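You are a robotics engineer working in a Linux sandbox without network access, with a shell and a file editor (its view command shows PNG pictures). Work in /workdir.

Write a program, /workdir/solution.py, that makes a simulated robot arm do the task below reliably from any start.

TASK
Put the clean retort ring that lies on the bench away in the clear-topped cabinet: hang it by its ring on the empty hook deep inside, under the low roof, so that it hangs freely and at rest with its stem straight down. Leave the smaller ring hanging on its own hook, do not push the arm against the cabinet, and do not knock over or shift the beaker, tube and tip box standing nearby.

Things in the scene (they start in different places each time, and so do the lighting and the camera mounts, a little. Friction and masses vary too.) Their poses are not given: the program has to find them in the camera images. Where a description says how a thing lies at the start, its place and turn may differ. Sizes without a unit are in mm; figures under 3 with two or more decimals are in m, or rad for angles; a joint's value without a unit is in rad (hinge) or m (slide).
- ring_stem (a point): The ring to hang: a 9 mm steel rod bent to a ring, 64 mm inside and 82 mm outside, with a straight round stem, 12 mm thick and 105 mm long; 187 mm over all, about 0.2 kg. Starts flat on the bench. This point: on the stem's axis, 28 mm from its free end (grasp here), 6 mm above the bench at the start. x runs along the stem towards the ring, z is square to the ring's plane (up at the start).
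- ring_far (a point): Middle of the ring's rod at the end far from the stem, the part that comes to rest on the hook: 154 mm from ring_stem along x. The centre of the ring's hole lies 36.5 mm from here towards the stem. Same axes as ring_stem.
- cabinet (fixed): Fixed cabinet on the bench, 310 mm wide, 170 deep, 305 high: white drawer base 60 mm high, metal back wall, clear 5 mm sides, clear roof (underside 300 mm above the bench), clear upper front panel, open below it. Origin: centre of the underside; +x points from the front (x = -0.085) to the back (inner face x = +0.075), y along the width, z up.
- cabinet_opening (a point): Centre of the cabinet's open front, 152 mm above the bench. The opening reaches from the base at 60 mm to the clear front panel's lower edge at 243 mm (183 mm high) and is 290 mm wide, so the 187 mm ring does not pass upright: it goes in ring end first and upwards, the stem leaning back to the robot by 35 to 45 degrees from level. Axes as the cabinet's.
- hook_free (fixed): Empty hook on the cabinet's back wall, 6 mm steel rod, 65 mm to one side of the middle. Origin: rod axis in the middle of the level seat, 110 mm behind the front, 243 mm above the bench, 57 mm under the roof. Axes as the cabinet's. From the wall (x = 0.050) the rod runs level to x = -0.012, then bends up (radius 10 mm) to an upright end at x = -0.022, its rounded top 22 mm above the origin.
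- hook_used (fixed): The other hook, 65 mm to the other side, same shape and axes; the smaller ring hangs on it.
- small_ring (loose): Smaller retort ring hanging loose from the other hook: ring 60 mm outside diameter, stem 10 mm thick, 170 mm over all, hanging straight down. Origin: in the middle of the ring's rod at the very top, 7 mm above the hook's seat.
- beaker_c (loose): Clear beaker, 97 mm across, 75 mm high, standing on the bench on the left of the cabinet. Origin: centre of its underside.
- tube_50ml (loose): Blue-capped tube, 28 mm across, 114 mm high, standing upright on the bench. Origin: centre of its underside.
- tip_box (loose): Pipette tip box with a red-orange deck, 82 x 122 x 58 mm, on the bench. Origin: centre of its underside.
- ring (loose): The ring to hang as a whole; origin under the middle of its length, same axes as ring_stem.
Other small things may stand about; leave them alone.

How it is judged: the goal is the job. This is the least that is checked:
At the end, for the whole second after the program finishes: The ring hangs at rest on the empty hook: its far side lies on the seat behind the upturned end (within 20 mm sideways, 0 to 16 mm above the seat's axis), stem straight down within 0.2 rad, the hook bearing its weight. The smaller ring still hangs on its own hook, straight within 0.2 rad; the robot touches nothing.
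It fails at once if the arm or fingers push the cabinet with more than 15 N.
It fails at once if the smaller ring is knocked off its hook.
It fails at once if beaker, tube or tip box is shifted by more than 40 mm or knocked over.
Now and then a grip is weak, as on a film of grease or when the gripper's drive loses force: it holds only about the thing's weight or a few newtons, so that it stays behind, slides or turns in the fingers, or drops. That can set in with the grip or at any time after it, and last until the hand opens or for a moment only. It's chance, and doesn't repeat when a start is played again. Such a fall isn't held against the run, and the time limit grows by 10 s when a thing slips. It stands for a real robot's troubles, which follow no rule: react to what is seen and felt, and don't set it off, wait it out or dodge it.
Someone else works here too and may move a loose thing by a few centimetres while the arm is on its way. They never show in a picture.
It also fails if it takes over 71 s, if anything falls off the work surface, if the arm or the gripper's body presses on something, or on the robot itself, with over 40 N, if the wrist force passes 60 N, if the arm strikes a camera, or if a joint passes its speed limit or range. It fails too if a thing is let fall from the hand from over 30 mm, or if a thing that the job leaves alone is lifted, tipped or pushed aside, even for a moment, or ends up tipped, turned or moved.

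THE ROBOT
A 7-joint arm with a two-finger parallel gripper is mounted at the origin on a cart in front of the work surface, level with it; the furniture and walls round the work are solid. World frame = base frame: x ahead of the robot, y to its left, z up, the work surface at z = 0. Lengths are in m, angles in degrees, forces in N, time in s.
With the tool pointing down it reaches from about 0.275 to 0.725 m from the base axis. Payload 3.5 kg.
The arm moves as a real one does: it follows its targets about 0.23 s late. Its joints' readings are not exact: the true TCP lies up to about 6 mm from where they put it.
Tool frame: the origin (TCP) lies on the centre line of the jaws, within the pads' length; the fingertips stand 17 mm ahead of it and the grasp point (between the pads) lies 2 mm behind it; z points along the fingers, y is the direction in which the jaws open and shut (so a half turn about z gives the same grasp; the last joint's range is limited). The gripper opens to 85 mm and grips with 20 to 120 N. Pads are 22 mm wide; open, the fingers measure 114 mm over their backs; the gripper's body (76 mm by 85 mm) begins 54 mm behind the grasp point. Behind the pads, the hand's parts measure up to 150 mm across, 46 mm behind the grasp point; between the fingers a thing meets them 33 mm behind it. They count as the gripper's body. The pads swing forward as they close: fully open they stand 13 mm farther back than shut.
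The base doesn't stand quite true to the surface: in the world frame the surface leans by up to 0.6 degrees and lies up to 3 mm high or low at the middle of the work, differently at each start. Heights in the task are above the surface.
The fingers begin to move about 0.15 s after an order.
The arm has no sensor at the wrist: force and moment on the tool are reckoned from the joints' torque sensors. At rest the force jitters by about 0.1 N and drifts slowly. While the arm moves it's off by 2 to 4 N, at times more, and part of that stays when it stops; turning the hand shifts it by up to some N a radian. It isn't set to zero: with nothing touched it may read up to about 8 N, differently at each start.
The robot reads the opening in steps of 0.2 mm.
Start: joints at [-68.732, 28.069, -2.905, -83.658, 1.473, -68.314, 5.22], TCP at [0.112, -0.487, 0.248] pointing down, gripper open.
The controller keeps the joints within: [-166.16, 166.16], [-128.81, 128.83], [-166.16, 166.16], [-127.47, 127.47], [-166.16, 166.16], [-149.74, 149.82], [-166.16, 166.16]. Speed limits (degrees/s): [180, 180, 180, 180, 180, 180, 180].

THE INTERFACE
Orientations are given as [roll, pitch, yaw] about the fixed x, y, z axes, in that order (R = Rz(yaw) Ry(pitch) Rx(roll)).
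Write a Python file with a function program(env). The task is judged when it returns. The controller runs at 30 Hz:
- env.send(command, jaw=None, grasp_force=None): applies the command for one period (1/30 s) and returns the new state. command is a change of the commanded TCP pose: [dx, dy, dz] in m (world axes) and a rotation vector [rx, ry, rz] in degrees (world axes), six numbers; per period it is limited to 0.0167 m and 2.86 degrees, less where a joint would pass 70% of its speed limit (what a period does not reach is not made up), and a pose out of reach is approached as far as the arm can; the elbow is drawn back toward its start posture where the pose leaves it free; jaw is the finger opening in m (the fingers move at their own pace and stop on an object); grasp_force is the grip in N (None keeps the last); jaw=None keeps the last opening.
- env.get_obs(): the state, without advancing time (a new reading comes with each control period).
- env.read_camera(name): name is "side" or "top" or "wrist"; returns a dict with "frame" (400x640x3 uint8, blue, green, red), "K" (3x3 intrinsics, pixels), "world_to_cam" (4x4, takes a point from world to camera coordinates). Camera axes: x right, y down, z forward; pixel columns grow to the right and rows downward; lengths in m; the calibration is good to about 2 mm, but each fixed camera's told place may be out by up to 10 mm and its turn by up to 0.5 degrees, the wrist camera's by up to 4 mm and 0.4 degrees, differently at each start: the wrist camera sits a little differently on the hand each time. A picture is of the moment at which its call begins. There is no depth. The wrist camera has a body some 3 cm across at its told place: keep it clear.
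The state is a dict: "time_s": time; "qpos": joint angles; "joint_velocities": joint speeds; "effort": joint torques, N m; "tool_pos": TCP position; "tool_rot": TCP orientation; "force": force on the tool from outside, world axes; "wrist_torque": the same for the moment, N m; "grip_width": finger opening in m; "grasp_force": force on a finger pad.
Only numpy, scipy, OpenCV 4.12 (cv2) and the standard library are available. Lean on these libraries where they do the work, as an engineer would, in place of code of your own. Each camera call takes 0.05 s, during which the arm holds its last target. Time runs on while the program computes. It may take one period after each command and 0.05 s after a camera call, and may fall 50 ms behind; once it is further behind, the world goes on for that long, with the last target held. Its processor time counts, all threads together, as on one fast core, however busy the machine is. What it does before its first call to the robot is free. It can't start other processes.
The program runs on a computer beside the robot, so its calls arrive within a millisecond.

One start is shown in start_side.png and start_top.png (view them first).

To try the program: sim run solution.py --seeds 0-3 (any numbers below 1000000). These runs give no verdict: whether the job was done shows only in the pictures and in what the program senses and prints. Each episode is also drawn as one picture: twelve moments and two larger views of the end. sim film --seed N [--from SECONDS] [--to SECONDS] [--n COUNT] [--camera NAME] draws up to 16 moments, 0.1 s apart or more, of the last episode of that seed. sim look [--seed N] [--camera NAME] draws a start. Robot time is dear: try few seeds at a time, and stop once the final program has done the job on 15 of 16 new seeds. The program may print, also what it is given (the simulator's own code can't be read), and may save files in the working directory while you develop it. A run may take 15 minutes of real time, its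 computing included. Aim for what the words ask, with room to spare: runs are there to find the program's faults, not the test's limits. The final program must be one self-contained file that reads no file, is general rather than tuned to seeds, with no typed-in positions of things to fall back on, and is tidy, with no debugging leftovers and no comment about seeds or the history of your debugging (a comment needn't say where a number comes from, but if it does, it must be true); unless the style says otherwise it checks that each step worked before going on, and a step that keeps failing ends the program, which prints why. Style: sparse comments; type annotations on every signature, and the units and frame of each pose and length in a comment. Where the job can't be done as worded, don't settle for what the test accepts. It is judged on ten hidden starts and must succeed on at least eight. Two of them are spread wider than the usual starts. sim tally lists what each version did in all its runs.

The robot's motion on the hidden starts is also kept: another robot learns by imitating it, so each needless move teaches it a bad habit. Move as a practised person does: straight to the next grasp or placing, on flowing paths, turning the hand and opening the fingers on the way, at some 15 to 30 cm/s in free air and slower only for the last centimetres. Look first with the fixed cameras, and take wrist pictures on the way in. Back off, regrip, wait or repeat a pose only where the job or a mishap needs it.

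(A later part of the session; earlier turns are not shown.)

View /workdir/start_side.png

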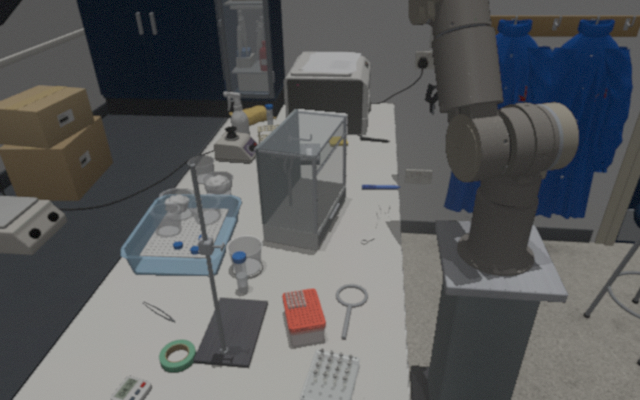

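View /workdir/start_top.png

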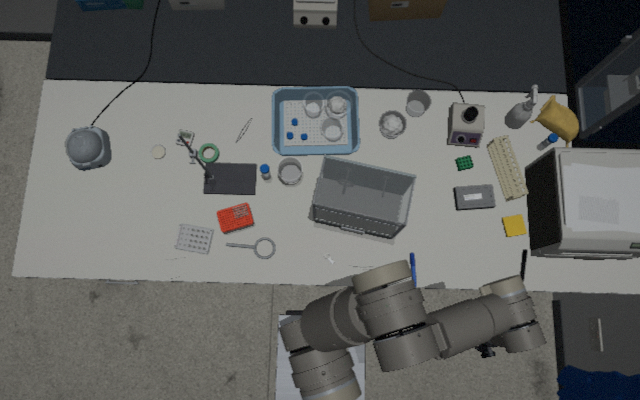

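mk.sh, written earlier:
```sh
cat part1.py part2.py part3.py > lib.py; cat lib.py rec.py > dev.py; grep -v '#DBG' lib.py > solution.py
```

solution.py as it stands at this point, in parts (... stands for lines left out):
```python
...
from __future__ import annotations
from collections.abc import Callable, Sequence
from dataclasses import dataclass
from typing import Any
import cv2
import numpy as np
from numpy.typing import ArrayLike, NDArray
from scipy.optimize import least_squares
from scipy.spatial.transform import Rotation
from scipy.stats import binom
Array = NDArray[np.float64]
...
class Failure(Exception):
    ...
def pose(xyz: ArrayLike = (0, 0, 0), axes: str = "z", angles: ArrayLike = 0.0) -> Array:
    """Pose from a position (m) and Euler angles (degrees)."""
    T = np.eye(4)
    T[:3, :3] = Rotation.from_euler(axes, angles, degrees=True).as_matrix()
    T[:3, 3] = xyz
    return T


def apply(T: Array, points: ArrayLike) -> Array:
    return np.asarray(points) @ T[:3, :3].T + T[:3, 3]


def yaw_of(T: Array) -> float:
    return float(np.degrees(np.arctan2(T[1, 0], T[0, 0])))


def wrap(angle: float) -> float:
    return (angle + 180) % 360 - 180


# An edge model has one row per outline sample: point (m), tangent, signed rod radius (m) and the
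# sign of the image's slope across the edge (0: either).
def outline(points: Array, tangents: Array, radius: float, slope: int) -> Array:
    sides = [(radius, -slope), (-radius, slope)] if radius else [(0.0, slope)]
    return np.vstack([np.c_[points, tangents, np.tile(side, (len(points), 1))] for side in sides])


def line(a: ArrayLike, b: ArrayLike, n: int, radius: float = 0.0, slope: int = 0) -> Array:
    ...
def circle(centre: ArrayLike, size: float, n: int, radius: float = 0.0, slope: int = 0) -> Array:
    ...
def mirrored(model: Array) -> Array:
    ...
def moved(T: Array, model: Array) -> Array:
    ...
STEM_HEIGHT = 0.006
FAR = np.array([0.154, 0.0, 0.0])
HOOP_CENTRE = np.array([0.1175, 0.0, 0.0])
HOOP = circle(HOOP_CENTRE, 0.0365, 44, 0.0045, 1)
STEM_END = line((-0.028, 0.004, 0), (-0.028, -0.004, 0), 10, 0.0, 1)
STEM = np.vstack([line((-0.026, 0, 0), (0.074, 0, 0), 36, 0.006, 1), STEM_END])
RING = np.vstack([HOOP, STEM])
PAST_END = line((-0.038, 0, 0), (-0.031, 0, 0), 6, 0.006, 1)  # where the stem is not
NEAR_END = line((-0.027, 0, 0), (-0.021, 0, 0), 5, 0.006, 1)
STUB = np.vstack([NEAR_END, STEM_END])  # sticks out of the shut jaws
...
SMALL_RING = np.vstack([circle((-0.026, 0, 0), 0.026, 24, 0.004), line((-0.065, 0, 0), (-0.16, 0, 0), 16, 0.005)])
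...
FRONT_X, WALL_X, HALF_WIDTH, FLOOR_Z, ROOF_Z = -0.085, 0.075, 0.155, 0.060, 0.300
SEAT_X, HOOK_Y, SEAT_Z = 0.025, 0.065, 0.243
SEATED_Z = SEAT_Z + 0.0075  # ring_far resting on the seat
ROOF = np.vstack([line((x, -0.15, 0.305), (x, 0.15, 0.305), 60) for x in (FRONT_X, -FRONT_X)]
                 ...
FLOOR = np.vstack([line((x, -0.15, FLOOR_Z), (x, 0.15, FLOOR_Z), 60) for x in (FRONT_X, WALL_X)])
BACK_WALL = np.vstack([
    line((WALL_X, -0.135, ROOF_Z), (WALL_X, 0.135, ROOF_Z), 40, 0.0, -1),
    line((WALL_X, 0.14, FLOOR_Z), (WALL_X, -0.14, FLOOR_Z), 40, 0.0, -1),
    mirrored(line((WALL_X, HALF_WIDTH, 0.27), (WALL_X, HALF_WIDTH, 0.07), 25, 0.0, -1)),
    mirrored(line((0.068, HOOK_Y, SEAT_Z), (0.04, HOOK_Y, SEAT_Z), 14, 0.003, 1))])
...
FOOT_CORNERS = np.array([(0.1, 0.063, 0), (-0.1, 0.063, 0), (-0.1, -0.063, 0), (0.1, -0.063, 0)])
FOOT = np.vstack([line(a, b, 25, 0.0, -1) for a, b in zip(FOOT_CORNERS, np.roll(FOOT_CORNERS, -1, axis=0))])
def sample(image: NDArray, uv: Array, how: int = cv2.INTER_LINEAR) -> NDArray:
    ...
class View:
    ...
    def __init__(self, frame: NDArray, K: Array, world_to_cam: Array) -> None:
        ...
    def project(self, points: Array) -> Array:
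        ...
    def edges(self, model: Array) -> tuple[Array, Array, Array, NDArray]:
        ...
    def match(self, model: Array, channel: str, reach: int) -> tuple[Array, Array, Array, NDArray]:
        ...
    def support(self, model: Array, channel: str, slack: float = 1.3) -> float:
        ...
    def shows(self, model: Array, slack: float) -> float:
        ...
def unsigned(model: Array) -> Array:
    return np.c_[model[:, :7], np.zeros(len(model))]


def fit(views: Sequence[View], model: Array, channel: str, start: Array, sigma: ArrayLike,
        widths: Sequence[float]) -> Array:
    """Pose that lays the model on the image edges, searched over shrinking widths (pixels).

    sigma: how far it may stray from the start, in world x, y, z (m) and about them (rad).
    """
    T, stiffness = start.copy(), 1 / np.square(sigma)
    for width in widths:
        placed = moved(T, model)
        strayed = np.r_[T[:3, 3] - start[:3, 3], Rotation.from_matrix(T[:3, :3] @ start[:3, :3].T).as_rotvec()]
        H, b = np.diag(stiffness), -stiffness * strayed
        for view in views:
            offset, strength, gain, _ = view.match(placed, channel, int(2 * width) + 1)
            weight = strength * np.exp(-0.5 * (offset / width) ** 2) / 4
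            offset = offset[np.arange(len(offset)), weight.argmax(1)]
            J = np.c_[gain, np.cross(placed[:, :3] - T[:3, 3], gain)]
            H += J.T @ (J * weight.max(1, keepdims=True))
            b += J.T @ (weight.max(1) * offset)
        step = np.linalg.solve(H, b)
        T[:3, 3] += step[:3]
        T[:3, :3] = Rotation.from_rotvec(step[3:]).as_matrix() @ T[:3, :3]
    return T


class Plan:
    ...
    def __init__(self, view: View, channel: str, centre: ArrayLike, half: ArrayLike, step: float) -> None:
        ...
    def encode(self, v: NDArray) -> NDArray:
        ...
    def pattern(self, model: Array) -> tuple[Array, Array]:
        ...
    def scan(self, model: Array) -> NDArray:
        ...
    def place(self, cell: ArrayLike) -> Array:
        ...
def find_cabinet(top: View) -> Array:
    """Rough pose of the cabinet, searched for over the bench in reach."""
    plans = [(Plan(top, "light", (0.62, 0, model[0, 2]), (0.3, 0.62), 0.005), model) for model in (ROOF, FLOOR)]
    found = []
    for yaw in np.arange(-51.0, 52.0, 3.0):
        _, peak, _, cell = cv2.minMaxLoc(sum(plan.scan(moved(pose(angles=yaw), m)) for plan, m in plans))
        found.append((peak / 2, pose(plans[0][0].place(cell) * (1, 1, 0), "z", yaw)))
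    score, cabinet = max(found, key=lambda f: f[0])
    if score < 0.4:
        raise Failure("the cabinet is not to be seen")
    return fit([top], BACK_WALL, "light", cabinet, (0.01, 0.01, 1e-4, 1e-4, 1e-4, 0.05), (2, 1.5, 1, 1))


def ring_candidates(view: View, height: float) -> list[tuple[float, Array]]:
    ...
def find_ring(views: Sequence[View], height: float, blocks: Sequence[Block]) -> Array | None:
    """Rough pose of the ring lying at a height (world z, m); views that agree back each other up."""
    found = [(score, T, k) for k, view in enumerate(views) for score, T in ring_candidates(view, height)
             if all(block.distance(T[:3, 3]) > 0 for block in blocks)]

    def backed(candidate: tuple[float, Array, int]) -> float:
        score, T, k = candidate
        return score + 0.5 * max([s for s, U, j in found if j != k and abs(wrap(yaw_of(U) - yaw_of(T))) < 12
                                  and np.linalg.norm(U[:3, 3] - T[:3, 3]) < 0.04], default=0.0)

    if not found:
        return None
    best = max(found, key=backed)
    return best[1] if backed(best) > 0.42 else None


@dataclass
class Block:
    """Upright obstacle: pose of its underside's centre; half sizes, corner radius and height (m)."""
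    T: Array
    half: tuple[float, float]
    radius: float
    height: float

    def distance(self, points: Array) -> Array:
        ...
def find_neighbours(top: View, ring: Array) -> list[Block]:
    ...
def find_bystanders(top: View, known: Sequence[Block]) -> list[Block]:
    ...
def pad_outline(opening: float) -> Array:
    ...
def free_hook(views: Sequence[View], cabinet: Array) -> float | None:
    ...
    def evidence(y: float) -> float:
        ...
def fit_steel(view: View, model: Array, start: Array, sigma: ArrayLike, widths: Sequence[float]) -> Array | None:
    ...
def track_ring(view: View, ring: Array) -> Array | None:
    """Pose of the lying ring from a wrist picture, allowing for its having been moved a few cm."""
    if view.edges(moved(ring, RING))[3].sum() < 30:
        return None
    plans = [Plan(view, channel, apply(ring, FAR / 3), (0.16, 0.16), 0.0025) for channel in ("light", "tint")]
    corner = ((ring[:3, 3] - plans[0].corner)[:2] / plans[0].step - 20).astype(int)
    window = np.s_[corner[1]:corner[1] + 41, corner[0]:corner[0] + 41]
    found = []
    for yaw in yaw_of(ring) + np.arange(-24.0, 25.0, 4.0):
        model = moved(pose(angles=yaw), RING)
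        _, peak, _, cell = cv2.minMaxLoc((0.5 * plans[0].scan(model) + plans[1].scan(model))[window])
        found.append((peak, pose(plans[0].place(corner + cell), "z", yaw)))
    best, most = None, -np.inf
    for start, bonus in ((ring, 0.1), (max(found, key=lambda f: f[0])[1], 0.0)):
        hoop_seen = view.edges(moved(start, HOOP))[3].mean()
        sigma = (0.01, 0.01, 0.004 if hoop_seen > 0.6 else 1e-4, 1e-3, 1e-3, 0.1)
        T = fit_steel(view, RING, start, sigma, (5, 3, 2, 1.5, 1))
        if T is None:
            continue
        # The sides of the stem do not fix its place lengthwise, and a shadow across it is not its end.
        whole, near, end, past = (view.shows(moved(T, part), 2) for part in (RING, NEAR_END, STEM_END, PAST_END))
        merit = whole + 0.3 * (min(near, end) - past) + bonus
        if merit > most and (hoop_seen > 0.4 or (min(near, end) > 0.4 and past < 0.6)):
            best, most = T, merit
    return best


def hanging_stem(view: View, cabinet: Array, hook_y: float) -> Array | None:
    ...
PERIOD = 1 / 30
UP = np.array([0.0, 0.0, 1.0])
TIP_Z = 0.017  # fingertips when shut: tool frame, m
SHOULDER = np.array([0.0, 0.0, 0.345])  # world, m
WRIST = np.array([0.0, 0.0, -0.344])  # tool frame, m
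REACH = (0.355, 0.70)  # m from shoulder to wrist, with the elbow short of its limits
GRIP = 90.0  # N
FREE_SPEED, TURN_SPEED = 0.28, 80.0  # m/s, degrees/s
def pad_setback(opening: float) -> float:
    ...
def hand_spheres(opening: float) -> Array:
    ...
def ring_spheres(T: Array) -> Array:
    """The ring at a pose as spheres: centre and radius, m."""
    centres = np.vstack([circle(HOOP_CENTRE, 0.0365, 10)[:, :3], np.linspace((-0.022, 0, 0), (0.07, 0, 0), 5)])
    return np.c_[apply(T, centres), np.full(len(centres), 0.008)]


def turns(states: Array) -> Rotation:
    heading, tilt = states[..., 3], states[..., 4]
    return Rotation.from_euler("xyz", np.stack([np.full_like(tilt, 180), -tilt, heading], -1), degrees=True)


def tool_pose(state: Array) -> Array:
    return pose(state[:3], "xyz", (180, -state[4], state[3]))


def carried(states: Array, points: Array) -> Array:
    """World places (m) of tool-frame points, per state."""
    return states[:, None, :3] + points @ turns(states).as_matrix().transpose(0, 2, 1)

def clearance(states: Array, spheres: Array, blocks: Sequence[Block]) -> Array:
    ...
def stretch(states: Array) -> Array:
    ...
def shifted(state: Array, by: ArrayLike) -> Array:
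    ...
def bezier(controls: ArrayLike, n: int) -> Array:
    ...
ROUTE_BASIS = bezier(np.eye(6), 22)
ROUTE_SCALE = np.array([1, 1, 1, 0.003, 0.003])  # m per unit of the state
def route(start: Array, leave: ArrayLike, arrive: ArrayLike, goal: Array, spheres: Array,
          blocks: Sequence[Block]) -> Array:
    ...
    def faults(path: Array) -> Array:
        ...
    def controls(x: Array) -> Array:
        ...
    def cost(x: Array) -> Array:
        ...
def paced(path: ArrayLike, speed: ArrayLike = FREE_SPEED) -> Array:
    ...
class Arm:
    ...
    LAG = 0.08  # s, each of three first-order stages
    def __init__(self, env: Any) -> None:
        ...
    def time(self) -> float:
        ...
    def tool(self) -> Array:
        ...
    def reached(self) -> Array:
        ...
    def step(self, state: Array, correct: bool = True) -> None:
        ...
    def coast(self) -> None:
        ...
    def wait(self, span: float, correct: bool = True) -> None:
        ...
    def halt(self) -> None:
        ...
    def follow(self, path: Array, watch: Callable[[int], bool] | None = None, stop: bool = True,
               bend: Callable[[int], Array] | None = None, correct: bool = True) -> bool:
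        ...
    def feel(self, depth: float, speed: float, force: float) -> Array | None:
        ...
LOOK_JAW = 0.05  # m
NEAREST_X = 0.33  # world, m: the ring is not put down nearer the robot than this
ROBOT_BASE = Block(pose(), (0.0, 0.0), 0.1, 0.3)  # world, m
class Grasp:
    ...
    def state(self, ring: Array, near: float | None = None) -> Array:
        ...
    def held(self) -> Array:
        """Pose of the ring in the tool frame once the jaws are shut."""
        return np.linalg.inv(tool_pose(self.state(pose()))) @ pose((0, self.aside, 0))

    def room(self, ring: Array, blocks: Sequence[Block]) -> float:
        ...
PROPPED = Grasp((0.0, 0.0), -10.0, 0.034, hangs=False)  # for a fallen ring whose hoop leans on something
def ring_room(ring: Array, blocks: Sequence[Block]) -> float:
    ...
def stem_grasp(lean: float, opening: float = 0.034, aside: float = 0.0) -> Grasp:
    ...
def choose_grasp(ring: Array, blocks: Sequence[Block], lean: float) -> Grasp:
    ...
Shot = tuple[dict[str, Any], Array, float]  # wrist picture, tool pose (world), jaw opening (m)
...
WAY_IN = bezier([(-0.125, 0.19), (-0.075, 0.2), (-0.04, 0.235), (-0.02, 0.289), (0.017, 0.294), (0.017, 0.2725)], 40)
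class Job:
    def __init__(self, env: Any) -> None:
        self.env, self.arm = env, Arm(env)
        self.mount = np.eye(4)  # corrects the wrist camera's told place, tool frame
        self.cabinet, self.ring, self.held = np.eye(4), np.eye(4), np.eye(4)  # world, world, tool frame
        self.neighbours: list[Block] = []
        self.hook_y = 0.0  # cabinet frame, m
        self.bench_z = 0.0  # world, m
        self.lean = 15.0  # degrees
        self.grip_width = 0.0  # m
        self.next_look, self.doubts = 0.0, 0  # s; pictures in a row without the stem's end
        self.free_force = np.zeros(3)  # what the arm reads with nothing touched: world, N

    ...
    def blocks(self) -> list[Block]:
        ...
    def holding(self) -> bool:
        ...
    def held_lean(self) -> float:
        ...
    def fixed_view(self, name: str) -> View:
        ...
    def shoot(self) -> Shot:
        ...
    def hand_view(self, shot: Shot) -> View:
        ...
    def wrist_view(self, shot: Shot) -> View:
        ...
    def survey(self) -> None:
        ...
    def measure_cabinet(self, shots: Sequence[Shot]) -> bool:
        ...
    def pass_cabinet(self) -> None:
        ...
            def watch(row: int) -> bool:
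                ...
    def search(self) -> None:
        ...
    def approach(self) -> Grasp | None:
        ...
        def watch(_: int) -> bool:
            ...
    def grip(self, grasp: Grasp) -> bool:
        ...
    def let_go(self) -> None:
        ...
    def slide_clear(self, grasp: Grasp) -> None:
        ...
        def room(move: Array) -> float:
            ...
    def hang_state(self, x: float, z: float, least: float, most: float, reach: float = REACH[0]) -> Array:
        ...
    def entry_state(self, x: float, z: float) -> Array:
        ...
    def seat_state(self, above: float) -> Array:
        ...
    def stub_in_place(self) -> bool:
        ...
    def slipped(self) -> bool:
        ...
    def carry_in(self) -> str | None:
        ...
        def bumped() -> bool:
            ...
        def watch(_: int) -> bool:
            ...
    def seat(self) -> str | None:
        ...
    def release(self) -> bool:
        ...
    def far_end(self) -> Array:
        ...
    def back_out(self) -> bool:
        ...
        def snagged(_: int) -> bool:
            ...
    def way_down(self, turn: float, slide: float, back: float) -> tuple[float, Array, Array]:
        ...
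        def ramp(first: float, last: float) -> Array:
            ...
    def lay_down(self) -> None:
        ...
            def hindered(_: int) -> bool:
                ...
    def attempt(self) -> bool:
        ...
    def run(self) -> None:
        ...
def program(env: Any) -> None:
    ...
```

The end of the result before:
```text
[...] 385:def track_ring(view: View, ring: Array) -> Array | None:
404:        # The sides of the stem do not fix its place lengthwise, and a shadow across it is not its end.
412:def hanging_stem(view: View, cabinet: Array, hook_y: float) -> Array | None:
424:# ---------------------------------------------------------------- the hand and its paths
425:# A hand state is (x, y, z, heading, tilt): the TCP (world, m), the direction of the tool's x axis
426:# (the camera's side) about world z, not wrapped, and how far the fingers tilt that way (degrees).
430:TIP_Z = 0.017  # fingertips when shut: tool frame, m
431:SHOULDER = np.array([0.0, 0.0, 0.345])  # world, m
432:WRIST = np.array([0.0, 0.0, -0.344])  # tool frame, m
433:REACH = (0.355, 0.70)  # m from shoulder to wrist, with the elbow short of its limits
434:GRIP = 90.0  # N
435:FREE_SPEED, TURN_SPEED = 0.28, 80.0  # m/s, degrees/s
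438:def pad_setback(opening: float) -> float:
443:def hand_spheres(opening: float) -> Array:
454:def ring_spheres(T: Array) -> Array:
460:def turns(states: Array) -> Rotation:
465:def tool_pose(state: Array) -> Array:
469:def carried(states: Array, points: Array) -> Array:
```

```bash
cd /workdir && python3 - <<'E'
def sub(f,pairs):
    s=open(f).read()
    for a,b in pairs:
        assert s.count(a)==1,a
        s=s.replace(a,b)
    open(f,'w').write(s)
sub('part1.py',[
("points: ArrayLike) -> Array:\n    return np.asarray","points: ArrayLike) -> Array:\n    \"\"\"Points (m) taken from a pose's own frame to its parent's.\"\"\"\n    return np.asarray"),
("# An edge model has one row per outline sample: point (m), tangent, signed rod radius (m) and the\n# sign","# An edge model has one row per outline sample: point (its own frame, m), tangent, signed rod radius (m)\n# and the sign"),
('"""Rough pose of the cabinet, searched','"""Rough pose (world, m) of the cabinet, searched'),
('"""Pose that lays the model on the image edges,','"""Pose (in the views\' frame, m) that lays the model on the image edges,'),
("in world x, y, z (m) and about them (rad).","in that frame's x, y, z (m) and about them (rad)."),
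("pose of its underside's centre; half","pose of its underside's centre (world); half"),
])
sub('part2.py',[
('"""Pose of the lying ring from a wrist','"""Pose (world, m) of the lying ring from a wrist'),
("def tool_pose(state: Array) -> Array:\n","def tool_pose(state: Array) -> Array:\n    \"\"\"Pose of the tool (world, m) in a state.\"\"\"\n"),
('"""The ring at a pose as spheres: centre and radius, m."""','"""The ring at a pose as spheres: centre (in the pose\'s parent frame) and radius, m."""'),
])
sub('part3.py',[
('"""Pose of the ring in the tool frame once','"""Pose of the ring in the tool frame (m) once'),
("# corrects the wrist camera's told place, tool frame","# corrects the wrist camera's told place: tool frame, m"),
("# world, world, tool frame","# world, world, tool frame; m"),
])
E
sh mk.sh; awk 'length>120{print FILENAME": "FNR": "length}' solution.py; python3 -m pyflakes solution.py; md5sum solution.py; sim run solution.py --seeds 2001-2004 | grep -v drawn; sim run solution.py --seeds 2005-2008 | grep -v drawn
```

```text
b744e4bf9cae514156ac723aaa1b4831  solution.py
seed 2001: ran (21.46 s, 0.53 s of it while the program computed)
  peaks (forces smoothed over 0.04 s; joint_speed as a share of its limit): {'wrist_N': 19.82, 'joint_speed': 0.7}
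  printed:
    the ring hangs at rest on its hook
seed 2002: ran (21.92 s, 0.42 s of it while the program computed)
  peaks (forces smoothed over 0.04 s; joint_speed as a share of its limit): {'wrist_N': 26.46, 'joint_speed': 0.63}
  printed:
    the ring hangs at rest on its hook
seed 2003: ran (20.33 s, 0.55 s of it while the program computed)
  peaks (forces smoothed over 0.04 s; joint_speed as a share of its limit): {'wrist_N': 18.79, 'joint_speed': 0.4}
  printed:
    the ring hangs at rest on its hook
seed 2004: ran (24.49 s, 0.47 s of it while the program computed)
  peaks (forces smoothed over 0.04 s; joint_speed as a share of its limit): {'wrist_N': 16.51, 'joint_speed': 0.53}; upsets: ['ring was moved 35 mm at 4.3 s']
  printed:
    the ring hangs at rest on its hook
4 run
seed 2005: ran (21.57 s, 0.53 s of it while the program computed)
  peaks (forces smoothed over 0.04 s; joint_speed as a share of its limit): {'wrist_N': 22.0, 'joint_speed': 0.3}; upsets: ['ring was moved 27 mm at 4.4 s']
  printed:
    the ring hangs at rest on its hook
seed 2006: ran (20.5 s, 0.65 s of it while the program computed)
  peaks (forces smoothed over 0.04 s; joint_speed as a share of its limit): {'wrist_N': 17.18, 'joint_speed': 0.68}; upsets: ['ring was moved 24 mm at 4.2 s']
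  printed:
    the ring hangs at rest on its hook
seed 2007: ran (29.63 s, 0.53 s of it while the program computed)
  peaks (forces smoothed over 0.04 s; joint_speed as a share of its limit): {'wrist_N': 19.95, 'joint_speed': 0.39}; upsets: ['ring was moved 34 mm at 4.3 s']
  printed:
    giving up: the ring hangs on the hook but does not come to rest
seed 2008: ran (28.02 s, 0.54 s of it while the program computed)
  peaks (forces smoothed over 0.04 s; joint_speed as a share of its limit): {'wrist_N': 19.25, 'joint_speed': 0.56}
  printed:
    the ring hangs at rest on its hook
4 run
```

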